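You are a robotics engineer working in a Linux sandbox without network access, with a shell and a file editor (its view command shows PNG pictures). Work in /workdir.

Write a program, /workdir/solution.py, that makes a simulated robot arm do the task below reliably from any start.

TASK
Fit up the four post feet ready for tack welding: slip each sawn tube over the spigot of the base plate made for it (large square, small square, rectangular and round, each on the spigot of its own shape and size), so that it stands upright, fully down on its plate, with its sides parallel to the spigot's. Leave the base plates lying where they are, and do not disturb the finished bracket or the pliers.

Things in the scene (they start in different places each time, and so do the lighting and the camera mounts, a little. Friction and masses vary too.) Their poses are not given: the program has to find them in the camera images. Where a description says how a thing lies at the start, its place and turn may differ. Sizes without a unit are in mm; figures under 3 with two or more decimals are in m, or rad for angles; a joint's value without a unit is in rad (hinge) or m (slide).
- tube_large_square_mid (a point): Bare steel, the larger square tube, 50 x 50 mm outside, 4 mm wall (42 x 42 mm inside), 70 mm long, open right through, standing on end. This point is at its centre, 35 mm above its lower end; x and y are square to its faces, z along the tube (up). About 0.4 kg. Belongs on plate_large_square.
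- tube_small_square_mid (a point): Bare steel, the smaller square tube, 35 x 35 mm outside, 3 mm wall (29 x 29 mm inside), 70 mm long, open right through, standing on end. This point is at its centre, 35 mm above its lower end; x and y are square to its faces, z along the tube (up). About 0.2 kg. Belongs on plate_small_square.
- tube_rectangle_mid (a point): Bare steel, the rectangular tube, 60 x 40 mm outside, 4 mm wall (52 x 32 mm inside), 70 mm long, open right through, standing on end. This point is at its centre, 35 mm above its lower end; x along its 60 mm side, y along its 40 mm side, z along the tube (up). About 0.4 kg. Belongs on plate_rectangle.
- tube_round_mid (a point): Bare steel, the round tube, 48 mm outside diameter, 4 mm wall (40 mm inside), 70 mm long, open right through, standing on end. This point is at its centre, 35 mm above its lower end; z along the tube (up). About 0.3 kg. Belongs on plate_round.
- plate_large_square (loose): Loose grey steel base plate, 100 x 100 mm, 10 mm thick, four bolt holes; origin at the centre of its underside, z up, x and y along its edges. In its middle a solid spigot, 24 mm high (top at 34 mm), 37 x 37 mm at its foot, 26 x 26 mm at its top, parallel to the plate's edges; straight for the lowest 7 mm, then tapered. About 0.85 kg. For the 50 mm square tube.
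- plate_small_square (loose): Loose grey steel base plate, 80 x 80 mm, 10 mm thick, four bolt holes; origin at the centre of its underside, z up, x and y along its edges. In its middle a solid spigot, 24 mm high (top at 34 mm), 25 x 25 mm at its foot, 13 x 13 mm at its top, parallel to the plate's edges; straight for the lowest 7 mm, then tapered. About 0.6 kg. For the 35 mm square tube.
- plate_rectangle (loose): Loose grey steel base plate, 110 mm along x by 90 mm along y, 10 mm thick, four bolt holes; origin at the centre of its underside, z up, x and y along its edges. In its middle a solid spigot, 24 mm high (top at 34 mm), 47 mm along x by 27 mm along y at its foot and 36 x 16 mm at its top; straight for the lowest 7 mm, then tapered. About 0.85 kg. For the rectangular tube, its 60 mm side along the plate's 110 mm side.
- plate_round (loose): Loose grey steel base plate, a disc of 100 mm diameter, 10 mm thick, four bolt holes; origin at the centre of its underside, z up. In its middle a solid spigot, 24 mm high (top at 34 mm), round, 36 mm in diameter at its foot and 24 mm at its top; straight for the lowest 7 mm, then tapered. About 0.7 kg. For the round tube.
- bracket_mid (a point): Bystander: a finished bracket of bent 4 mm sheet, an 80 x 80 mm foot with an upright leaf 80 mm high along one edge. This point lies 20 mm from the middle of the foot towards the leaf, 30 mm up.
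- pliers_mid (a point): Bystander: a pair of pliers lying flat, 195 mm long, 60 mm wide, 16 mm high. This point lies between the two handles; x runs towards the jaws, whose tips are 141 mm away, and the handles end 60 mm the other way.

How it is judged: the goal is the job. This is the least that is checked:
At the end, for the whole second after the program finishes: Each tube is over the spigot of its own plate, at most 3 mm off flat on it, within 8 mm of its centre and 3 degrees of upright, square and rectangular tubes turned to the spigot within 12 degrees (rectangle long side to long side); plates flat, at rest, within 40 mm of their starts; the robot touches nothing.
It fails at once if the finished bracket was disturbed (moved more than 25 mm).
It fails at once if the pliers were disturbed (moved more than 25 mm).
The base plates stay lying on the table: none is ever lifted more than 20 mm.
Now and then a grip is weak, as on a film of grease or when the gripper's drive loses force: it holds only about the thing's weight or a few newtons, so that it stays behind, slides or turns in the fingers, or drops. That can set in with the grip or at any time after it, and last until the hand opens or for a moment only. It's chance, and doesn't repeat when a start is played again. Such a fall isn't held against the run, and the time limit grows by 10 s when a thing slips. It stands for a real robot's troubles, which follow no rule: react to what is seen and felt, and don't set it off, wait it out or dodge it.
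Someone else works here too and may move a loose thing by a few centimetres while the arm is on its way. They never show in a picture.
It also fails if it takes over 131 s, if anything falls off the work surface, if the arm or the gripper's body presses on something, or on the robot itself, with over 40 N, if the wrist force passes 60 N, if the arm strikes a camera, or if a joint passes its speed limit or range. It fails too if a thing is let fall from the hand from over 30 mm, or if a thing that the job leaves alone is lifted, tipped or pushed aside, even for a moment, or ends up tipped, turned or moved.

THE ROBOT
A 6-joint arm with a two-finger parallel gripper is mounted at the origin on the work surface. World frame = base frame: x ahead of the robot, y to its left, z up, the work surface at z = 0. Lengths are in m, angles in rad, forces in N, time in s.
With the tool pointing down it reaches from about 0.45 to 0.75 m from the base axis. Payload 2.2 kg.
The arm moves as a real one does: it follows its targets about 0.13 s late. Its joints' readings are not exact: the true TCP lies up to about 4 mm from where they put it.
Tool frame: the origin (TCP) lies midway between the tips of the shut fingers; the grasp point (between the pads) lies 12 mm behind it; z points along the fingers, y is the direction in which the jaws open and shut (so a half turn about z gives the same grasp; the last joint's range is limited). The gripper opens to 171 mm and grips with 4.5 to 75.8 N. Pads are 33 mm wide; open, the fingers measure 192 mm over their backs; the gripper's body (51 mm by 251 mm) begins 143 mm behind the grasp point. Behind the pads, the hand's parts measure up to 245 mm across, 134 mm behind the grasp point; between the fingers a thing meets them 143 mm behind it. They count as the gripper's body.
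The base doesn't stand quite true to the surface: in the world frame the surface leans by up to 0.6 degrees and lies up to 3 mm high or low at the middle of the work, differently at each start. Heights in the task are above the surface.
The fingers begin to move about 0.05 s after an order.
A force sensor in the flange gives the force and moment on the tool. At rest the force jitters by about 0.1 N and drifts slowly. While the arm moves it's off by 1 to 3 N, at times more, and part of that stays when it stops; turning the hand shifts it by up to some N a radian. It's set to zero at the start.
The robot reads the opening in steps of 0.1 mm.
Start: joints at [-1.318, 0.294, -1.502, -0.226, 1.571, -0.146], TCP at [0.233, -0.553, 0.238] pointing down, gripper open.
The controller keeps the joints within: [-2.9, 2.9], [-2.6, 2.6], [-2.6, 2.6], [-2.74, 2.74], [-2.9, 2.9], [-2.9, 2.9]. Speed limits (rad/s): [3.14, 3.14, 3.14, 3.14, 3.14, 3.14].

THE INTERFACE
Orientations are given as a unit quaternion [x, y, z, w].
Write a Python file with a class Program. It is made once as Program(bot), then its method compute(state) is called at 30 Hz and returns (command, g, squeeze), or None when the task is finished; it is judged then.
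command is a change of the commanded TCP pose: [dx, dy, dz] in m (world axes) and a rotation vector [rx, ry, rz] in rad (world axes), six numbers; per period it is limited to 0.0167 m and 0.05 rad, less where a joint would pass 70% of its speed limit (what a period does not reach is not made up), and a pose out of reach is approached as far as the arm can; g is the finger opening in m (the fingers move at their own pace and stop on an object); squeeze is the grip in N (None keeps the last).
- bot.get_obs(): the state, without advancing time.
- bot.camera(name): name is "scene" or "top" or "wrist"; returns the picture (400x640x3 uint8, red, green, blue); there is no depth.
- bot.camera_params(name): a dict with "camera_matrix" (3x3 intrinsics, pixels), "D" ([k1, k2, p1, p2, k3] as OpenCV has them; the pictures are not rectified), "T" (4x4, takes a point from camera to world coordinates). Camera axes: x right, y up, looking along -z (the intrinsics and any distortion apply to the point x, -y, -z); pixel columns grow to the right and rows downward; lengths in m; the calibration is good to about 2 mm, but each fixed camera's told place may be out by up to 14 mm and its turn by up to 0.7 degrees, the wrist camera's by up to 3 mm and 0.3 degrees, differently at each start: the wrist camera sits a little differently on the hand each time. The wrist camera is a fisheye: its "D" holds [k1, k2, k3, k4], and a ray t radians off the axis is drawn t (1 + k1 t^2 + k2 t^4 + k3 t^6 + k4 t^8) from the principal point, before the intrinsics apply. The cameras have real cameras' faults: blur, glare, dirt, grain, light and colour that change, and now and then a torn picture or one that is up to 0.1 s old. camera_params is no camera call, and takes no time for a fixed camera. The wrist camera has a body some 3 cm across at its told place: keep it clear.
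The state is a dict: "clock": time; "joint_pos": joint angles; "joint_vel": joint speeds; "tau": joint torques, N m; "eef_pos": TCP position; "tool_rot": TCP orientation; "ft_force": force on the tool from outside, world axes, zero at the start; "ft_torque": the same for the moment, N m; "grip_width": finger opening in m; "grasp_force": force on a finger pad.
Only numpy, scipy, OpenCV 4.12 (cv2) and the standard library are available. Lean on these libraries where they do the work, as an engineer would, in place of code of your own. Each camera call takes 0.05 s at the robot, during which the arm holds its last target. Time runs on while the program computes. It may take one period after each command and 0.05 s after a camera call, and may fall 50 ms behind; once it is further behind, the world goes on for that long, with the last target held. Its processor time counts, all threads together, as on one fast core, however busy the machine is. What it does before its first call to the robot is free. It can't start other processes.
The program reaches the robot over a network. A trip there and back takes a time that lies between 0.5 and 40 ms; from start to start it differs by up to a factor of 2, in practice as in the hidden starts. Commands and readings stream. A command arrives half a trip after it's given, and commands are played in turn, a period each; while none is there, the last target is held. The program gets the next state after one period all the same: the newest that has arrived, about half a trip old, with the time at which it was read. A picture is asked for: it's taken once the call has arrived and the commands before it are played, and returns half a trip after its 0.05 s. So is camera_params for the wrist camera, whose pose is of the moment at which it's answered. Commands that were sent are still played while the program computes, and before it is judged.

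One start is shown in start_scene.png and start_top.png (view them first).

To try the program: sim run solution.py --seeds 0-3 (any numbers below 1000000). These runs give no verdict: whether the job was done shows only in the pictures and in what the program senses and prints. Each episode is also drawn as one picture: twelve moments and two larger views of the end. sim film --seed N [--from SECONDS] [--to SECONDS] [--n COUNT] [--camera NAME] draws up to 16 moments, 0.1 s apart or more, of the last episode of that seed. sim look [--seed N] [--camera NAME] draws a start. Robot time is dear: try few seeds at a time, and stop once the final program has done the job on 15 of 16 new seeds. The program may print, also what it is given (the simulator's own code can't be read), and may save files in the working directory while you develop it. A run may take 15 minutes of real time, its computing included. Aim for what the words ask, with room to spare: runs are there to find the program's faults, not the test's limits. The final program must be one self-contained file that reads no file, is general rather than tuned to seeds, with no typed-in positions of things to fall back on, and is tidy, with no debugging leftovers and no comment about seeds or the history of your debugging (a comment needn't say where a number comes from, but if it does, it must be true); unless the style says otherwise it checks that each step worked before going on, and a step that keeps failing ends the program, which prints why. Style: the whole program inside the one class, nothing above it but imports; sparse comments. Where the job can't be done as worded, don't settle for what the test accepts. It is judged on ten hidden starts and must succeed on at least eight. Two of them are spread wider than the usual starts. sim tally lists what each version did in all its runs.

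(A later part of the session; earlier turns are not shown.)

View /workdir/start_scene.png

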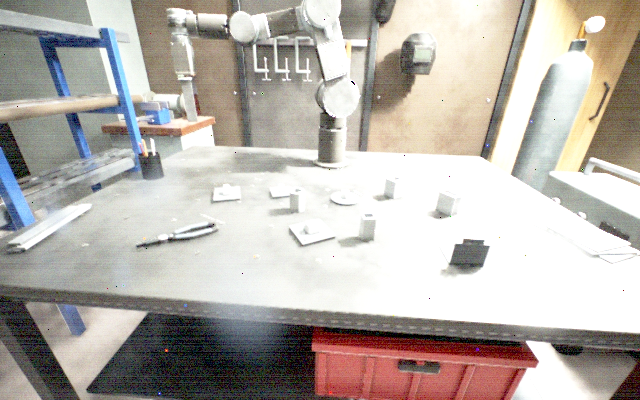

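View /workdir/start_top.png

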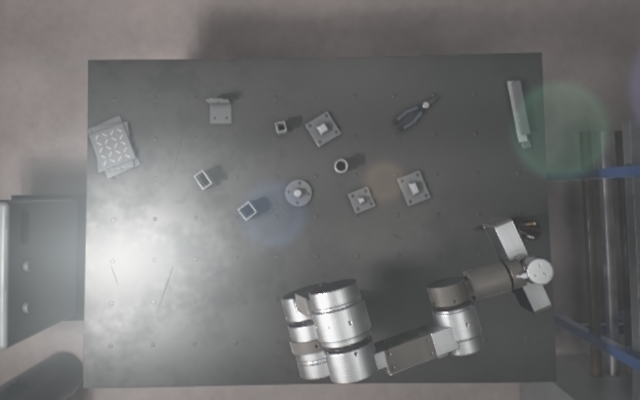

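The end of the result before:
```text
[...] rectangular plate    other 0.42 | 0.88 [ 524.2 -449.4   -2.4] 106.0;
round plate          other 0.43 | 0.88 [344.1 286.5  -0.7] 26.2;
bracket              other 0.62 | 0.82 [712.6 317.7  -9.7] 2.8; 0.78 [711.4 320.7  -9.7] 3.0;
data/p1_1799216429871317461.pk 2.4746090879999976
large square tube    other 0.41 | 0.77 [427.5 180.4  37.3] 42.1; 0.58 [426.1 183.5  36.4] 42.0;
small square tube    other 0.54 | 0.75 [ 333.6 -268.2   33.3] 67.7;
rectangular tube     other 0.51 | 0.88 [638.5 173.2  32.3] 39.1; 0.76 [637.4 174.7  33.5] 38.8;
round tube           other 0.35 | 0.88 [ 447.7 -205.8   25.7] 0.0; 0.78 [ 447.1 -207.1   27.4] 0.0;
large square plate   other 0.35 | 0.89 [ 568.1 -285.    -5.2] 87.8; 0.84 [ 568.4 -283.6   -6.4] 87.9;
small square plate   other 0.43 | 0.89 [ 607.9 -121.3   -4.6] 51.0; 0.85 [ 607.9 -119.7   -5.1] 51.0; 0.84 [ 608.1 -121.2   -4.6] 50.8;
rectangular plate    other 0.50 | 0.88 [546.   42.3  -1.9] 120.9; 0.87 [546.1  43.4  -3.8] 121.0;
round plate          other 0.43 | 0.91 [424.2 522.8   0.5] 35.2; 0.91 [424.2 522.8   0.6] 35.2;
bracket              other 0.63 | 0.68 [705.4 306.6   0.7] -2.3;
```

```bash
cd /workdir; cat > init.txt <<'E'

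    CELL = 0.002
    DIRECTIONS = 16
    ON_TABLE = (0.02, 0.02, 0.006, 0, 0, 0.5)
    IN_HAND = (0.006, 0.003, 0.004, 0.003, 0.03, 0.01)
    GOOD_FIT = 0.52

    SURVEY_HEIGHT = 0.20
    HOVER_HEIGHT = 0.108
    GRIP_HEIGHT = 0.028
    FINGER_GAP = 0.009
    GRIP_FORCE = 50.0
    FITTING_FORCE = 25.0
    ATTEMPTS = 5

    class Setback(Exception):
        """A step did not work; the tube is tried again."""

    def __init__(self, bot):
        cv2.setNumThreads(1)
        self.pairs = [(self.make_tube(name), self.make_plate(name)) for name in self.SHAPES]
        self.parts = [part for pair in self.pairs for part in pair] + [self.make_bracket()]
        self.table = np.zeros(3)
        self.bot = bot
        self.state = bot.get_obs()
        self.sent = self.tool_pose()
        self.goal = np.r_[self.sent[:3, 3], self.heading(self.sent[:, 0]), 0.0]
        self.opening, self.squeeze = 0.07, self.GRIP_FORCE
        self.held_width = None
        self.steps = self.run()

    def compute(self, state):
        self.state = state
        return next(self.steps, None)
E
cat > mot.txt <<'E'

    # ---- Motion. A goal is x, y, z, yaw and pitch of the hand; at zero pitch it points down.

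    def tool_pose(self):
        return self.frame(self.state["eef_pos"], Rotation.from_quat(self.state["tool_rot"]).as_matrix())

    def goal_pose(self, goal):
        return self.frame(goal[:3], Rotation.from_euler("xyz", (np.pi, goal[4], goal[3])).as_matrix())

    def step(self, goal):
        self.goal = np.array(goal, float)
        pose = self.goal_pose(self.goal)
        shift = pose[:3, 3] - self.sent[:3, 3]
        twist = Rotation.from_matrix(pose[:3, :3] @ self.sent[:3, :3].T).as_rotvec()
        shift /= max(1, np.linalg.norm(shift) / 0.0165)
        twist /= max(1, np.linalg.norm(twist) / 0.049)
        self.sent = self.frame(self.sent[:3, 3] + shift, self.turn(twist) @ self.sent[:3, :3])
        yield np.r_[shift, twist], self.opening, self.squeeze
        if self.held_width and self.state["grip_width"] < self.held_width - 0.008:
            raise self.Setback("it slipped out of the hand")

    def pause(self, periods):
        for _ in range(periods):
            yield from self.step(self.goal)

    def polar(self, goal):
        bearing = self.heading(goal)
        return np.array([np.hypot(*goal[:2]), bearing, goal[2], self.wrap(goal[3] - bearing), goal[4]])

    def move(self, goal, speed=0.45, acceleration=1.6):
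        """Move smoothly, on an arc about the base."""
        start, end = self.polar(self.goal), self.polar(goal)
        change = end - start
        distance = np.linalg.norm(change[:3] * (1, max(start[0], end[0]), 1))
        angle = max(np.hypot(change[1] + change[3], change[4]), 0.75 * abs(change[3]))
        duration = max(np.pi / 2 * distance / speed, np.pi * np.sqrt(distance / 2 / acceleration),
                       np.pi / 2 * angle / 1.45, np.pi * np.sqrt(angle / 2 / 8))
        for phase in np.linspace(0, np.pi, int(30 * duration) + 2)[1:]:
            radius, bearing, z, yaw, pitch = start + change * (1 - np.cos(phase)) / 2
            yield from self.step((radius * np.cos(bearing), radius * np.sin(bearing), z, bearing + yaw, pitch))

    def settle(self):
        """Wait for the arm to stop, and take note of where it really is."""
        yield from self.pause(7)
        for _ in range(15):
            if np.max(np.abs(self.state["joint_vel"])) < 0.02:
                break
            yield from self.pause(1)
        yield from self.pause(2)
        self.sent = self.tool_pose()

    def rise(self, height):
        z = max(self.goal[2], self.table_height(self.goal) + height)
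        yield from self.move((*self.goal[:2], z, *self.goal[3:]))

    def mean_force(self):
        readings = []
        for _ in range(3):
            yield from self.pause(1)
            readings.append(self.state["ft_force"])
        return np.mean(readings, axis=0)

    def release(self):
        self.opening = (self.held_width or self.state["grip_width"]) + 2 * self.FINGER_GAP
        self.held_width = None
        for _ in range(25):
            yield from self.pause(1)
            if self.state["grip_width"] > self.opening - 0.006:
                break

    def distance_to(self, points, ignore):
        """Least distance from the points to the known things."""
        least = np.inf
        for part in self.parts:
            if part.pose is not None and not any(part is other for other in ignore):
                local = (points - part.pose[:3, 3]) @ part.pose[:3, :3]
                for centre, half in part.boxes:
                    least = min(least, np.max(abs(local - centre) - half, axis=1).min())
        return least

    def hand_clearance(self, goal, width, ignore):
        back = width / 2 + self.FINGER_GAP + 0.012
        points = np.array([(x, y, z) for x in (-0.017, 0, 0.017) for y in (-back, back)
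                           for z in np.linspace(0, -0.14, 8)])
        pose = self.goal_pose(goal)
        return self.distance_to(points @ pose[:3, :3].T + pose[:3, 3], ignore)
E
cat > job.txt <<'E'

    # ---- The job

    def run(self):
        yield from self.survey()
        missing = [part.name for pair in self.pairs for part in pair if part.pose is None]
        if missing:
            print("Stopping: could not find the", ", ".join(missing))
            return
        waiting = list(self.pairs)
        while waiting:
            waiting.sort(key=lambda pair: np.linalg.norm(pair[0].pose[:2, 3] - self.goal[:2]))
            tube, plate = waiting.pop(0)
            for _ in range(self.ATTEMPTS):
                try:
                    yield from self.fit_up(tube, plate)
                    break
                except self.Setback as setback:
                    print(f"{self.state['clock']:.1f} s, {tube.name}: {setback}")
                    yield from self.release()
                    yield from self.rise(self.HOVER_HEIGHT)
            else:
                print(f"Stopping: the {tube.name} could not be fitted in {self.ATTEMPTS} attempts")
                return
        print("All four tubes are seated")

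    def look(self):
        yield from self.settle()
        pictures = [self.bot.camera("wrist") for _ in range(2)]
        return self.make_view(pictures, self.bot.camera_params("wrist"))

    def survey(self):
        fits = []
        for radius, bearings in ((0.44, (-0.72, -0.24, 0.24, 0.72)), (0.52, (1.0, 0.5, 0.0, -0.5, -1.0))):
            for bearing in bearings:
                outward = np.array([np.cos(bearing), np.sin(bearing)])
                yield from self.move((*radius * outward, self.SURVEY_HEIGHT, bearing, 0))
                view = yield from self.look()
                maps = {}
                for part in self.parts:
                    if part.kind not in maps:
                        maps[part.kind] = self.edge_maps(view, 0.6 * outward, self.search_level(part, view.eye), 0.32)
                    fits += self.search(view, part, maps[part.kind], 2)
            self.assign(fits)
            if all(part.pose is not None for pair in self.pairs for part in pair):
                break

    def assign(self, fits):
        """Give each part its best fit, one part to a place, and level the table through the plates."""
        for part in self.parts:
            part.pose = None
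        taken, rows, heights = [], list(np.diag([0.25, 0.25, 0.2])), [0, 0, 0]
        for found in sorted(fits, key=lambda f: -f.score * f.seen):
            part, point, quality = found.part, found.pose[:3, 3], found.score * found.seen
            if quality < self.GOOD_FIT:
                break
            if part.pose is None and all(np.linalg.norm(point[:2] - other) > 0.04 for other in taken):
                part.pose = found.pose
                taken.append(point[:2])
            if part.kind == "plate" and quality > 0.7:
                rows.append((point[0] - 0.6, point[1], 1))
                heights.append(point[2])
        self.table = np.linalg.lstsq(np.array(rows), np.array(heights), rcond=None)[0]

    def locate(self, view, part, radius=0.06):
        """Update the pose of a part that stands near where it was last seen."""
        point = part.pose[:3, 3]
        maps = self.edge_maps(view, point, self.search_level(part, point), radius + 0.7 * max(part.size))
        found = max(self.search(view, part, maps), key=lambda f: f.score * np.sqrt(f.seen))
        if found.score < self.GOOD_FIT:
            raise self.Setback(f"the {part.name} is not where it was")
        level = self.resting_pose(part, found.pose[:3, 3], self.heading(found.pose[:, 0]))
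        ray = found.pose[:3, 3] - view.eye
        level[:3, 3] = view.eye + ray * (level[2, 3] - view.eye[2]) / ray[2]
        part.pose = self.fit(view, part, level, (0.02, 0.02, 0.001, 0, 0, 0.5)).pose
        return np.linalg.norm(part.pose[:2, 3] - point[:2])

    def fit_up(self, tube, plate):
        grip = yield from self.pick(tube, plate)
        grip = yield from self.carry(tube, plate, grip)
        yield from self.lower(tube, plate, grip)
        yield from self.release()
        yield from self.rise(self.HOVER_HEIGHT)
        view = yield from self.look()
        self.check_seated(view, tube, plate)

    def grasps(self, tube):
        yaws = np.arange(0, 2 * np.pi, np.pi / 2 if tube.symmetry else np.pi / 8)
        for i, yaw in enumerate(yaws + self.heading(tube.pose[:, 0])):
            z = tube.pose[2, 3] - tube.rest + self.GRIP_HEIGHT
            yield np.array([*tube.pose[:2, 3], z, yaw, 0]), tube.size[1 - i % 2]

    def seats(self, tube, plate, grip):
        """Hand goals that put the gripped tube down on its plate."""
        pitch = np.arctan2(-grip[0, 2], -grip[2, 2])
        held = self.goal_pose((0, 0, 0, 0, pitch)) @ grip
        first = self.heading(plate.pose[:, 0]) - self.heading(held[:, 0]) if tube.symmetry else self.goal[3]
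        centre = plate.pose[:3, 3] + (self.PLATE_TOP + tube.rest) * self.UP
        return [np.r_[centre - self.turn(yaw * self.UP) @ held[:3, 3], yaw, pitch]
                for yaw in first + np.arange(0, 2 * np.pi, tube.symmetry or np.pi / 4)]

    def effort(self, start, goal, width, ignore):
        wrist = self.polar(goal)[3]
        crowding = max(0, 0.015 - self.hand_clearance(goal, width, ignore))
        return abs(wrist - self.polar(start)[3]) + 0.3 * abs(wrist) + 100 * max(0, abs(wrist) - 2.1) + 400 * crowding

    def choose_grasp(self, tube, plate):
        def total_effort(grasp):
            goal, width = grasp
            seats = self.seats(tube, plate, np.linalg.inv(self.goal_pose(goal)) @ tube.pose)
            return (1.3 * self.effort(self.goal, goal, width, [tube])
                    + min(self.effort(goal, seat, width, [tube, plate]) for seat in seats))
        return min(self.grasps(tube), key=total_effort)

    def pick(self, tube, plate):
        """Grip the tube; returns its pose in the tool frame."""
        goal, width = self.choose_grasp(tube, plate)
        for _ in range(4):
            self.opening = width + 2 * self.FINGER_GAP
            yield from self.move((*goal[:2], self.table_height(goal) + self.HOVER_HEIGHT, *goal[3:]))
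            view = yield from self.look()
            moved = self.locate(view, tube)
            goal = min((g for g, _ in self.grasps(tube)), key=lambda g: abs(self.wrap(g[3] - self.goal[3])))
            if moved < 0.008 and abs(self.wrap(goal[3] - self.goal[3])) < 0.2:
                break
            goal, width = self.choose_grasp(tube, plate)
        else:
            raise self.Setback("it does not stay in one place")
        yield from self.move((*goal[:2], self.goal[2], *goal[3:]))
        touched = yield from self.approach(goal, 0.09)
        if touched:
            raise self.Setback("a finger met something on the way down")
        yield from self.close(width)
        grip = np.linalg.inv(self.tool_pose()) @ tube.pose
        return grip

    def approach(self, goal, speed, limit=8.0):
        """Move in a straight line; backs off and returns True on contact."""
        tare = yield from self.mean_force()
        start = self.goal
        change = np.r_[goal[:3] - start[:3], 0, 0]
        length, done, pace = np.linalg.norm(change), 0.0, 0.0
        while done < length:
            pace = min(speed, pace + 0.03, np.sqrt(1.6 * (length - done)))
            done = min(length, done + pace / 30)
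            yield from self.step(start + change * done / length)
            if self.state["ft_force"][2] - tare[2] > limit:
                yield from self.step((*self.state["eef_pos"], *start[3:]))
                return True
        yield from self.pause(3)
        return False

    def close(self, width):
        self.opening, self.squeeze = 0.0, self.GRIP_FORCE
        widths = []
        while len(widths) < 40 and (len(widths) < 8 or np.ptp(widths[-4:]) > 0.0003):
            yield from self.pause(1)
            widths.append(self.state["grip_width"])
        if abs(widths[-1] - width) > 0.004:
            raise self.Setback(f"the fingers closed to {1000 * widths[-1]:.0f} mm, not {1000 * width:.0f} mm")
        self.held_width = width

    def measure_grip(self, view, tube, grip):
        tool = self.tool_pose()
        found = self.fit(view, tube, tool @ grip, self.IN_HAND, tool[:3, :3])
        if found.score < self.GOOD_FIT:
            raise self.Setback("it has shifted in the hand")
        tube.pose = found.pose
        return np.linalg.inv(tool) @ found.pose

    def carry(self, tube, plate, grip):
        """Bring the tube to just above its spigot, lined up by sight."""
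        ignore = [tube, plate]
        seat = min(self.seats(tube, plate, grip), key=lambda s: self.effort(self.goal, s, self.held_width, ignore))
        above = np.array([0, 0, self.SPIGOT_TOP - self.PLATE_TOP + 0.012, 0, 0])
        yield from self.rise(self.GRIP_HEIGHT + 0.1)
        view = yield from self.look()
        grip = self.measure_grip(view, tube, grip)
        back = 0.04 * np.array([np.cos(seat[3]), np.sin(seat[3])])
        yield from self.move((*seat[:2] - back, self.goal[2], *seat[3:]))
        for _ in range(6):
            view = yield from self.look()
            grip = self.measure_grip(view, tube, grip)
            self.hide(view, tube)
            self.locate(view, plate)
            seat = min(self.seats(tube, plate, grip), key=lambda s: abs(self.wrap(s[3] - self.goal[3])))
            error = (seat + above)[:3] - self.state["eef_pos"]
            yield from self.move((*seat[:2], self.goal[2], *seat[3:]))
            yield from self.move(seat + above)
            if np.linalg.norm(error) < 0.004:
                return grip
        raise self.Setback("it could not be lined up with the spigot")

    def hide(self, view, tube):
        points = tube.edges[:, :3] * 1.08 @ tube.pose[:3, :3].T + tube.pose[:3, 3]
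        cv2.fillConvexPoly(view.clear, cv2.convexHull(self.project(view, points)[0].round().astype(np.int32)), 0)

    def lower(self, tube, plate, grip):
        """Feel the tube down over the spigot, giving way sideways."""
        seat_z = self.seats(tube, plate, grip)[0][2]
        self.squeeze = self.FITTING_FORCE
        yield from self.pause(3)
        tare = yield from self.mean_force()
        pressing = 0
        for _ in range(200):
            force = self.state["ft_force"] - tare
            gap = self.state["eef_pos"][2] - seat_z
            pressing = pressing + 1 if force[2] > 4 else 0
            if (pressing >= 2 and gap < 0.005) or gap < -0.008:
                yield from self.step((*self.goal[:2], self.state["eef_pos"][2], *self.goal[3:]))
                return
            speed = 0.03 if gap > 0.009 else 0.012
            sideways = force[:2] * max(0, 1 - 2 / (np.linalg.norm(force[:2]) + 1e-9))
            velocity = np.r_[np.clip(0.002 * sideways, -0.01, 0.01), -speed * np.clip((7 - force[2]) / 5, -1, 1), 0, 0]
            yield from self.step(self.goal + velocity / 30)
        raise self.Setback("it does not go down over the spigot")

    def check_seated(self, view, tube, plate):
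        tube.pose[:3, 3] = plate.pose[:3, 3] + (self.PLATE_TOP + tube.rest) * self.UP
        found = self.fit(view, tube, tube.pose, (0.01, 0.01, 0.004, 0.03, 0.03, 0.2))
        tube.pose = found.pose
        self.hide(view, tube)
        self.locate(view, plate)
        relative = np.linalg.inv(plate.pose) @ tube.pose
        print('  seated', tube.name, round(found.score, 2), relative[:3, 3] * 1e3, np.degrees(Rotation.from_matrix(relative[:3, :3]).as_euler('xyz')))
E
python3 - <<'E'
s=open('vis.txt').read()
s=s.replace("rest=half, height=self.TUBE_LENGTH + self.PLATE_TOP)","rest=half, boxes=[((0, 0, 0), (*np.divide(size, 2), half))])")
s=s.replace("rest=0.0, height=self.SPIGOT_TOP)","""rest=0.0, boxes=[((0, 0, 0), (*np.divide(size, 2), self.PLATE_TOP)),
                                                ((0, 0, 0), (*np.divide(top, 2) + 0.005, self.SPIGOT_TOP))])""")
s=s.replace("rest=0.0, height=0.085)","rest=0.0, boxes=[((0, 0, 0), (0.042, 0.042, 0.085))])")
open('vis.txt','w').write(s)
E
cat > dev.txt <<'E'


import pickle, time, hashlib
Base = Program
class Program(Base):
    def __init__(s, bot):
        np.set_printoptions(precision=1, suppress=True, linewidth=170)
        s.log = []; s.views = []
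        super().__init__(bot)
        s.tag = hashlib.md5(np.asarray(bot.camera_params('top')['T']).tobytes()).hexdigest()[:5]; print('tag', s.tag)
        s.f = open(f'data/r_{s.tag}.pk', 'wb')
    def dump(s, *x):
        pickle.dump(x, s.f); s.f.flush()
    def compute(s, st):
        r = super().compute(st)
        s.dump('s', st, s.goal, s.opening, s.squeeze)
        return r
    def make_view(s, pictures, params):
        v = super().make_view(pictures, params)
        s.dump('v', s.state, pictures, params, s.table, {p.name: p.pose for p in s.parts})
        return v
    def fit(s, view, part, pose, freedom, *a):
        f = super().fit(view, part, pose, freedom, *a)
        s.dump('f', part.name, f.pose, f.score, f.seen, freedom)
        s.last = f
        return f
    def locate(s, view, part, *a):
        r = super().locate(view, part, *a)
        if VERB: print(f"{s.state['clock']:.1f} locate {part.name} {s.last.score:.2f} {s.last.seen:.2f}", part.pose[:3, 3] * 1e3, f"{np.degrees(s.heading(part.pose[:,0])):.1f} tab {s.table_height(part.pose[:,3])*1e3:.1f}")
        return r
    def measure_grip(s, view, tube, *a):
        g = super().measure_grip(view, tube, *a)
        if VERB: print(f"{s.state['clock']:.1f}   grip {s.last.score:.2f} {s.last.seen:.2f}", g[:3, 3] * 1e3, np.degrees(g[:2, 2]))
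        return g
    def lower(s, tube, plate, grip):
        z = s.seats(tube, plate, grip)[0][2]; F = []
        for c in super().lower(tube, plate, grip):
            F.append(np.r_[s.state['ft_force'], s.state['eef_pos'][2] - z]); yield c
        F = np.array(F[5:]); F[:, :3] -= F[0, :3]; up = F[F[:, 3] > F[-1, 3] + .003]
        print(f"{s.state['clock']:.1f} lowered {tube.name} gap {F[-1,3]*1e3:.1f} F on way", abs(up[:, :3]).max(0) if len(up) else None, 'end', F[-1, :3])
E
cat > mk.sh <<'E'
cat head.txt init.txt job.txt mot.txt vis.txt > solution.py
(cat solution.py dev.txt; echo "VERB=${1:-1}") > dev.py
E
sh mk.sh; time sim run dev.py --seeds 0-1
```

```text
seed 0: ran (57.1 s, 1.06 s of it while the program computed)
  peaks (forces smoothed over 0.04 s; joint_speed as a share of its limit): {'wrist_N': 8.13, 'joint_speed': 0.34}
  printed:
    tag 24cac
    8.1 locate rectangular tube 0.72 1.00 [487.4  42.1  36.5] 123.1 tab 1.4
    10.9   grip 0.80 0.68 [ 0.5 -0.5 -6.8] [-0.1  0. ]
    13.7   grip 0.77 0.63 [-0.5  0.2 -7.4] [0.3 0. ]
    13.7 locate rectangular plate 0.86 0.78 [ 390.  -331.7   -0. ] 5.2 tab 0.2
    15.1   grip 0.74 0.63 [ 0.3  0.1 -9. ] [0.3 0. ]
    15.1 locate rectangular plate 0.93 0.41 [ 389.2 -332.    -0. ] 5.1 tab 0.2
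    17.1 lowered rectangular tube gap 2.5 F on way [0.6 1.1 0.7] end [-1.   1.4  7.1]
    18.1 locate rectangular plate 0.92 0.68 [ 390.  -332.1    0.5] 5.3 tab 0.2
      seated rectangular tube 0.64 [ 0.4 -0.6 44.2] [ 1.5 -0.1  0.1]
    20.1 locate small square tube 0.76 1.00 [ 500.7 -107.9   35.8] 79.4 tab 0.8
    22.8   grip 0.71 0.59 [ 1.3 -0.3 -7.5] [0.4 0. ]
    24.5   grip 0.89 0.59 [ 0.5 -0.2 -7.8] [0.5 0. ]
    24.5 locate small square plate 0.88 0.91 [ 531.1 -409.1   -0.3] 23.0 tab -0.3
    25.8   grip 0.76 0.61 [ 0.7  0.  -8.2] [0.7 0. ]
    25.8 locate small square plate 0.94 0.44 [ 530.  -409.2   -0.4] 23.3 tab -0.3
    28.0 lowered small square tube gap 1.0 F on way [0.7 0.5 1.4] end [-1.1  0.5  7.7]
    29.1 locate small square plate 0.90 0.65 [ 530.4 -409.    -0.2] 23.2 tab -0.3
      seated small square tube 0.72 [ 0.1 -1.9 44.1] [ 0.8 -0.1  0.5]
    30.4 locate large square tube 0.74 1.00 [ 622.2 -209.9   35.3] 57.7 tab 0.2
    32.7 s, large square tube: it slipped out of the hand
    33.9 locate large square tube 0.76 1.00 [ 621.4 -209.1   35.3] 57.4 tab 0.2
    36.6   grip 0.85 0.60 [ 0.5  0.5 -6.7] [ 0.5 -0. ]
    40.0   grip 0.81 0.63 [ 0.3  0.3 -6. ] [ 0.1 -0. ]
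    40.0 locate large square plate 0.84 0.70 [326.3 379.8   3.2] 37.4 tab 2.9
    41.4   grip 0.81 0.65 [ 0.5 -1.7 -6. ] [ 0.2 -0. ]
    41.4 locate large square plate 0.90 0.42 [327.3 379.5   3.1] 37.3 tab 2.9
    43.5 lowered large square tube gap 0.2 F on way [1.  0.6 0.6] end [-0.4 -0.7  5.7]
    44.6 locate large square plate 0.87 0.54 [327.2 379.9   3.2] 37.4 tab 2.9
      seated large square tube 0.71 [ 1.7 -2.3 46.4] [ 0.2 -0.  89.6]
    46.7 locate round tube 0.74 1.00 [656.5 159.6  36.3] 0.0 tab 1.5
    49.5   grip 0.76 0.75 [-1.3  0.1 -4.2] [0.4 0. ]
    50.8   grip 0.69 0.73 [-1.5  0.2 -4. ] [0.3 0. ]
    50.8 locate round plate 0.87 0.83 [608.2 322.8   2.2] 88.4 tab 2.1
    52.2   grip 0.67 0.72 [-1.6 -0.  -3.8] [0.4 0.1]
    52.2 locate round plate 0.93 0.40 [609.  322.3   2.2] 87.7 tab 2.1
    54.5 lowered round tube gap -2.0 F on way [0.8 1.2 1.3] end [-1.1  0.4  5.2]
    55.6 locate round plate 0.93 0.60 [609.  322.6   2.2] 88.2 tab 2.1
      seated round tube 0.64 [ 0.7 -1.  44.1] [  0.2   0.3 -88.1]
    All four tubes are seated
seed 1: ran (56.33 s, 0.75 s of it while the program computed)
  peaks (forces smoothed over 0.04 s; joint_speed as a share of its limit): {'wrist_N': 9.83, 'joint_speed': 0.47}
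  printed:
    tag 6c1e0
    8.1 locate large square tube 0.75 1.00 [593.3  12.5  33. ] 22.5 tab -2.1
    10.9   grip 0.70 0.65 [ 0.5 -1.7 -6.4] [0.4 0. ]
    12.5   grip 0.68 0.64 [ 0.1 -2.4 -6. ] [0.4 0. ]
    12.5 locate large square plate 0.85 0.68 [ 602.6 -287.6   -1.6] 86.7 tab -1.8
    13.8   grip 0.59 0.71 [ 0.2 -3.7 -6.3] [0.4 0. ]
    13.8 locate large square plate 0.85 0.41 [ 603.3 -288.2   -1.7] 86.8 tab -1.8
    16.0 lowered large square tube gap -0.2 F on way [0.5 0.8 1. ] end [-0.8  0.1  5.1]
    17.1 locate large square plate 0.83 0.54 [ 602.9 -287.9   -1.5] 86.4 tab -1.8
      seated large square tube 0.73 [-1.9 -1.5 45. ] [ -0.1   0.2 -89.6]
    18.3 locate rectangular tube 0.85 1.00 [ 596.7 -162.1   33.1] 59.0 tab -1.9
    21.1   grip 0.82 0.61 [ 1.6  1.  -8.2] [ 0.6 -0. ]
    23.8   grip 0.67 0.61 [ 1.1  1.5 -7.7] [ 0.5 -0. ]
    23.8 locate rectangular plate 0.87 0.78 [425.3 373.4  -1.1] 106.9 tab -1.1
    25.1   grip 0.67 0.61 [ 1.1  1.7 -7.5] [ 0.3 -0. ]
    25.1 locate rectangular plate 0.84 0.42 [426.3 373.1  -1.2] 106.8 tab -1.1
    27.3 lowered rectangular tube gap 0.2 F on way [0.8 2.6 2. ] end [-1.3 -3.3  7.4]
    28.3 locate rectangular plate 0.75 0.64 [426.5 375.3  -1. ] 106.8 tab -1.1
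      seated rectangular tube 0.5 [-1.9 -0.1 44.5] [ 0.3 -0.   0.1]
    30.6 locate small square tube 0.73 1.00 [ 522.5 -107.2   33.7] 14.3 tab -1.3
    33.4   grip 0.77 0.58 [ 1.1 -1.8 -7.6] [ 0.5 -0. ]
    35.0   grip 0.58 0.69 [ 0.  -2.5 -7.5] [ 0.8 -0. ]
    35.0 locate small square plate 0.89 0.86 [415.  144.   -0.6] 22.9 tab -0.7
    36.3   grip 0.56 0.69 [ 0.6 -2.5 -8.2] [ 0.2 -0. ]
    36.3 locate small square plate 0.76 0.43 [416.7 143.9  -0.7] 23.1 tab -0.7
    38.4 lowered small square tube gap 1.3 F on way [0.5 0.8 1. ] end [-0.6 -0.4  4.1]
    39.4 locate small square plate 0.79 0.60 [416.4 144.   -0.6] 22.6 tab -0.7
      seated small square tube 0.71 [ 1.6 -0.6 45.2] [0.  0.1 0.6]
    42.0 locate round tube 0.70 1.00 [ 457.4 -370.4   34.4] 0.0 tab -0.3
    44.8   grip 0.72 0.70 [-0.2 -2.6 -5.4] [ 0.6 -0. ]
    48.4 s, round tube: it has shifted in the hand
    52.2 s, round tube: the round tube is not where it was
    53.0 s, round tube: the round tube is not where it was
    53.8 s, round tube: the round tube is not where it was
    54.6 s, round tube: the round tube is not where it was
    Stopping: the round tube could not be fitted in 5 attempts
seed 0 drawn, picture: /workdir/pics/film_9_0.png
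seed 1 drawn, picture: /workdir/pics/film_9_1.png
2 run

real	3m4.134s
user	0m0.036s
sys	0m0.037s
```

View /workdir/pics/film_9_1.png

```bash
cd /workdir; cat > lib.py <<'E'
import pickle,sys,cv2,numpy as np
from solution import Program
np.set_printoptions(precision=1,suppress=True,linewidth=170)
def load(tag):
    f=open(f'data/r_{tag}.pk','rb');L=[]
    try:
        while 1:L.append(pickle.load(f))
    except EOFError: return L
class B:
    def __init__(s,st): s.st=st
    def get_obs(s): return s.st
def prog(L): return Program(B([x for x in L if x[0]=='s'][0][1]))
def restore(s,x):
    s.state=x[1]; s.table=x[4]
    for p in s.parts: p.pose=x[5].get(p.name)
    return s.make_view(x[2],x[3])
def draw(s,v,x,fits,k=3,box=(220,130,400,290)):
    im=cv2.resize(np.mean(x[2],0).astype('u1')[box[1]:box[3],box[0]:box[2],::-1],None,fx=k,fy=k,interpolation=cv2.INTER_CUBIC)
    for part,pose in fits:
        for u in s.project(v,s.visible_edges(v,part,pose)[0])[0]:
            ok=0<=u[0]<640 and 0<=u[1]<400 and v.clear[int(u[1]),int(u[0])]
            if ok: cv2.circle(im,tuple(((u-box[:2]+.5)*k-.5).round().astype(int).tolist()),1,(0,255,0),-1)
    cv2.putText(im,f"{x[1]['clock']:.1f}",(5,15),0,.5,(0,255,255)); return im
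def sheet(ims,n=4,name='m.png'):
    ims=ims+[ims[0]*0]*(-len(ims)%n); cv2.imwrite(name,np.vstack([np.hstack(ims[i:i+n]) for i in range(0,len(ims),n)]))
if __name__=='__main__':
    L=load(sys.argv[2]); s=prog(L); T=list(map(float,sys.argv[3:])); N={p.name:p for p in s.parts}
    if sys.argv[1]=='s':
        for x in [x for x in L if x[0]=='s' and T[0]<=x[1]['clock']<=T[1]][::int(T[2])]:
            st=x[1];print(f"{st['clock']:.2f}",st['eef_pos']*1e3,f"gz {x[2][2]*1e3:.1f}",st['ft_force'],f"w {st['grip_width']*1e3:.1f} f {st['grasp_force']:.1f}")
    else:
        V=[i for i,x in enumerate(L) if x[0]=='v']; ims=[]
        for t in T:
            i=min(V,key=lambda i:abs(L[i][1]['clock']-t)); v=restore(s,L[i]); F={}; j=i+1
            while j<len(L) and L[j][0]=='f': F[L[j][1]]=L[j][2]; j+=1
            ims.append(draw(s,v,L[i],[(N[n],p) for n,p in F.items()]) if sys.argv[1]=='v' else draw(s,v,L[i],[],2,(100,20,540,290)))
        sheet(ims,3 if sys.argv[1]=='v' else 2)
E
python3 lib.py v 6c1e0 10.9 13.8 25.1 28.3 36.3 44.8 48.4 52.2 42; python3 lib.py s 6c1e0 42.8 49 4; echo; python3 lib.py s 6c1e0 26.7 27.5 1;echo; python3 lib.py s 24cac 31.6 32.8 2
```

View /workdir/m.png

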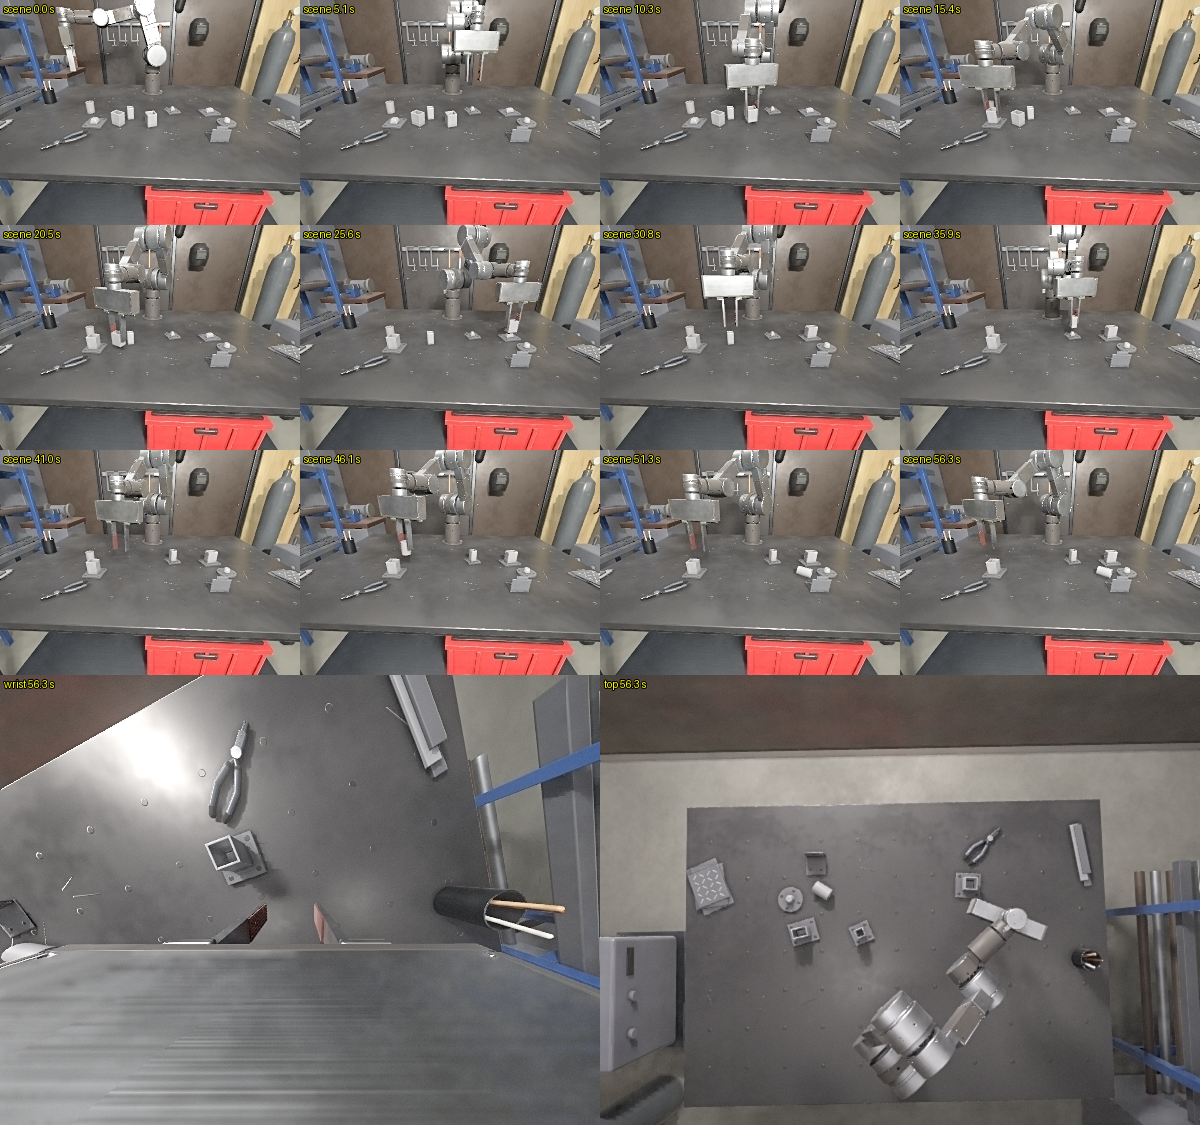

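```text
42.83 [ 456.9 -370.7   87.7] gz 71.6 [ 0.9  1.2 -0.2] w 65.9 f 0.0
42.96 [ 457.3 -371.1   76.1] gz 59.6 [1.1 0.7 0.5] w 65.9 f 0.0
43.09 [ 457.5 -371.3   64.4] gz 47.6 [0.8 1.2 0.6] w 65.9 f 0.0
43.23 [ 457.5 -371.3   52.5] gz 35.6 [-0.2  1.3  0.4] w 65.9 f 0.0
43.36 [ 457.5 -371.4   40.5] gz 27.4 [0.6 1.  1.1] w 65.9 f 0.0
43.49 [ 456.7 -370.5   29. ] gz 27.4 [ 0.8  0.9 -0.3] w 65.9 f 0.0
43.62 [ 457.2 -370.9   27.7] gz 27.4 [1. 1. 1.] w 62.4 f 0.0
43.76 [ 457.2 -371.3   27.9] gz 27.4 [-0.5 -0.3 -0.2] w 47.2 f 18.5
43.89 [ 457.4 -371.    27.9] gz 28.2 [ 1.4  0.8 -0.6] w 46.8 f 50.0
44.02 [ 457.1 -370.8   27.9] gz 47.3 [ 1.6  0.6 -2. ] w 46.8 f 50.0
44.16 [ 454.4 -367.8   35.7] gz 82.1 [ 0.7  1.2 -5.8] w 46.8 f 50.0
44.29 [ 456.  -369.5   67.6] gz 114.6 [-0.2  1.8 -3.4] w 46.8 f 50.0
44.42 [ 458.  -371.6  105.2] gz 127.7 [ 0.7  0.8 -0.8] w 46.8 f 50.0
44.56 [ 459.2 -372.9  128.6] gz 127.7 [1.4 0.8 1.1] w 46.8 f 50.0
44.69 [ 457.  -370.7  128.1] gz 127.7 [ 0.   1.2 -3.7] w 46.8 f 50.0
44.83 [ 456.7 -370.3  127.1] gz 127.7 [ 1.   0.7 -1.9] w 46.8 f 50.0
45.13 [ 457.2 -371.   127.8] gz 127.7 [ 0.7  0.9 -2.3] w 46.8 f 50.0
45.27 [ 460.1 -369.6  129.2] gz 127.7 [ 0.2  0.7 -1.9] w 46.8 f 50.0
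45.40 [ 467.1 -362.1  129.2] gz 127.7 [ 0.  -0.  -1.7] w 46.8 f 50.0
45.53 [ 478.7 -349.1  129. ] gz 127.7 [ 0.6 -0.1 -2.3] w 46.8 f 50.0
45.67 [ 494.1 -331.   129. ] gz 127.7 [ 0.3 -0.1 -2.4] w 46.8 f 50.0
45.80 [ 512.4 -307.2  128.9] gz 127.7 [ 0.7  0.5 -2.5] w 46.8 f 50.0
45.93 [ 532.6 -277.6  128.9] gz 127.7 [ 1.   0.8 -2.4] w 46.8 f 50.0
46.07 [ 553.6 -242.2  128.8] gz 127.7 [ 2.   1.4 -2.5] w 46.8 f 50.0
46.20 [ 574.1 -201.3  128.8] gz 127.7 [ 1.8  1.8 -2.6] w 46.8 f 50.0
46.33 [ 592.8 -155.2  128.7] gz 127.7 [ 1.1  2.1 -2.5] w 46.8 f 50.0
46.47 [ 608.4 -104.7  128.6] gz 127.7 [ 1.5  3.9 -0.7] w 46.8 f 50.0
46.60 [620.  -50.9 128.5] gz 127.7 [ 0.7  2.7 -1.9] w 46.8 f 50.0
46.73 [626.9   4.9 128.4] gz 127.7 [ 2.2  2.1 -2.6] w 46.8 f 50.0
46.87 [628.7  61.2 128.3] gz 127.7 [ 2.   4.3 -1.9] w 46.8 f 50.0
47.00 [625.5 116.6 128.1] gz 127.7 [ 1.5  4.8 -1.7] w 46.8 f 50.0
47.13 [617.9 169.7 128.1] gz 127.7 [ 1.2  5.1 -3. ] w 46.8 f 50.0
47.27 [606.6 219.1 128. ] gz 127.7 [ 0.7  5.  -1.7] w 46.8 f 50.0
47.40 [592.8 263.6 127.9] gz 127.7 [ 1.5  4.2 -1.2] w 46.8 f 50.0
47.53 [577.7 302.6 127.8] gz 127.7 [ 1.4  5.9 -1. ] w 46.8 f 50.0
47.67 [562.6 335.4 127.7] gz 127.7 [-0.3  5.3 -1.4] w 46.8 f 50.0
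47.80 [549.  361.6 127.6] gz 127.7 [ 0.   6.1 -2. ] w 46.8 f 50.0
47.93 [538.2 380.7 127.8] gz 127.7 [-0.2  5.4 -2.3] w 46.8 f 50.0
48.07 [531.3 392.9 128.6] gz 127.7 [ 0.2  5.  -1.9] w 46.8 f 50.0
48.20 [528.  398.3 128.8] gz 127.7 [ 0.2  5.8 -2.5] w 46.8 f 50.0
48.33 [527.9 398.5 128.9] gz 127.7 [ 0.  5. -2.] w 46.8 f 50.0
48.64 [527.7 398.9 129. ] gz 127.7 [ 0.   4.9 -2.3] w 46.8 f 50.0
48.77 [527.7 401.  129.6] gz 127.7 [0.1 5.7 0.7] w 57.5 f 0.0
48.91 [526.7 400.9 128.2] gz 127.6 [0.1 5.1 0.3] w 65.4 f 0.0

26.71 [425.5 373.3  43.3] gz 40.1 [ 1.   1.8 -2.1] w 59.9 f 25.0
26.74 [425.5 373.2  42.3] gz 39.7 [ 1.8  1.7 -3.1] w 59.9 f 25.0
26.77 [425.1 373.3  41.3] gz 39.3 [ 1.5  2.6 -3.4] w 59.9 f 25.0
26.81 [424.8 373.3  40.3] gz 38.9 [ 1.4  2.3 -3.7] w 59.9 f 25.0
26.84 [424.7 373.2  39.7] gz 38.5 [ 0.8  2.4 -3.9] w 59.9 f 25.0
26.88 [424.7 373.2  39.3] gz 38.1 [ 1.   2.4 -3.5] w 59.9 f 25.0
26.91 [424.8 373.3  39. ] gz 37.7 [ 1.4  1.8 -3.5] w 59.9 f 25.0
26.94 [424.9 373.4  38.8] gz 37.3 [ 1.1  2.3 -3.6] w 59.9 f 25.0
26.98 [425.  373.7  38.6] gz 36.9 [ 1.1  2.5 -3.4] w 59.9 f 25.0
27.01 [425.  373.9  38.3] gz 36.5 [ 1.2  2.8 -3.3] w 59.9 f 25.0
27.04 [425.1 373.9  38. ] gz 36.1 [ 1.4  2.6 -3.1] w 59.9 f 25.0
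27.07 [425.1 373.9  37.6] gz 35.7 [ 1.6  2.8 -3.4] w 59.9 f 25.0
27.11 [425.1 373.9  37.2] gz 35.3 [ 1.3  2.1 -3.3] w 59.9 f 25.0
27.14 [425.  373.9  36.8] gz 34.9 [ 1.4  2.3 -3.5] w 59.9 f 25.0
27.18 [425.3 373.9  36.5] gz 34.6 [ 1.1  1.6 -0.6] w 59.9 f 25.0
27.21 [425.6 374.1  36.5] gz 34.6 [-0.1  0.1  2.3] w 59.9 f 25.0
27.24 [425.8 374.4  36.5] gz 36.5 [-0.3  1.   3.3] w 59.9 f 25.0
27.27 [426.1 374.7  36.4] gz 36.5 [0.1 1.2 4.4] w 59.9 f 25.0
27.31 [426.3 374.9  36.4] gz 36.5 [-0.6  0.6  5.8] w 59.9 f 25.0
27.34 [426.4 374.9  36.3] gz 36.5 [0.3 1.4 6.1] w 59.9 f 25.0
27.38 [426.  375.1  36.2] gz 36.5 [1.6 3.8 0.8] w 60.8 f 0.0
27.41 [425.1 375.3  35.8] gz 36.5 [0.9 4.5 0.2] w 63.4 f 0.0
27.44 [424.4 375.2  35.5] gz 36.5 [-0.1  4.9 -0. ] w 66.8 f 0.0
27.48 [424.4 374.9  35.7] gz 36.5 [0.8 4.3 0.2] w 70.7 f 0.0

31.61 [ 622.3 -209.2   55.9] gz 39.2 [-2.9 -0.1  0.5] w 68.0 f 0.0
31.68 [ 622.3 -209.2   49.9] gz 33.2 [-2.5 -0.   0.1] w 68.0 f 0.0
31.74 [ 622.4 -209.2   44. ] gz 28.4 [-3.   0.5  0.6] w 68.0 f 0.0
31.81 [ 622.3 -209.3   38. ] gz 28.3 [-2.8 -0.   0.7] w 68.0 f 0.0
31.88 [ 622.  -209.1   32. ] gz 28.3 [-2.8  0.   0. ] w 68.0 f 0.0
31.94 [ 620.7 -208.6   27.3] gz 28.3 [-3.2 -0.1 -1.9] w 68.0 f 0.0
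32.01 [ 621.  -208.6   26.7] gz 28.3 [-3.5  0.3 -0.6] w 67.5 f 0.0
32.08 [ 622.5 -209.2   28.3] gz 28.3 [-2.2 -0.3  1.3] w 62.0 f 0.0
32.14 [ 622.2 -209.2   28. ] gz 28.3 [-3.3 -0.2  0.1] w 54.2 f 0.0
32.21 [ 622.  -209.1   27.8] gz 28.3 [-2.3  0.  -2.6] w 49.8 f 49.9
32.27 [ 622.  -209.2   27.8] gz 29.2 [-3.1 -0.2 -1.7] w 49.8 f 49.9
32.34 [ 621.9 -209.1   27.8] gz 35.8 [-3.  -0.1 -1.6] w 49.8 f 49.9
32.41 [ 621.9 -209.    28. ] gz 48.2 [-2.1  0.1 -1.8] w 50.0 f 20.7
32.48 [ 620.4 -208.5   29. ] gz 64.6 [-2.5 -0.2 -2.9] w 50.0 f 18.5
32.54 [ 618.8 -207.7   34.7] gz 82.9 [-3.2  0.3 -4.4] w 50.0 f 18.4
32.61 [ 619.4 -207.9   48. ] gz 100.5 [-3.3 -0.5 -3.2] w 50.0 f 18.4
32.67 [ 620.5 -208.9   65.7] gz 115.2 [-3.4 -0.9 -2.1] w 49.8 f 18.4
32.74 [ 622.3 -209.4   85.5] gz 120.7 [-2.5  0.2  0.7] w 35.7 f 0.0
```

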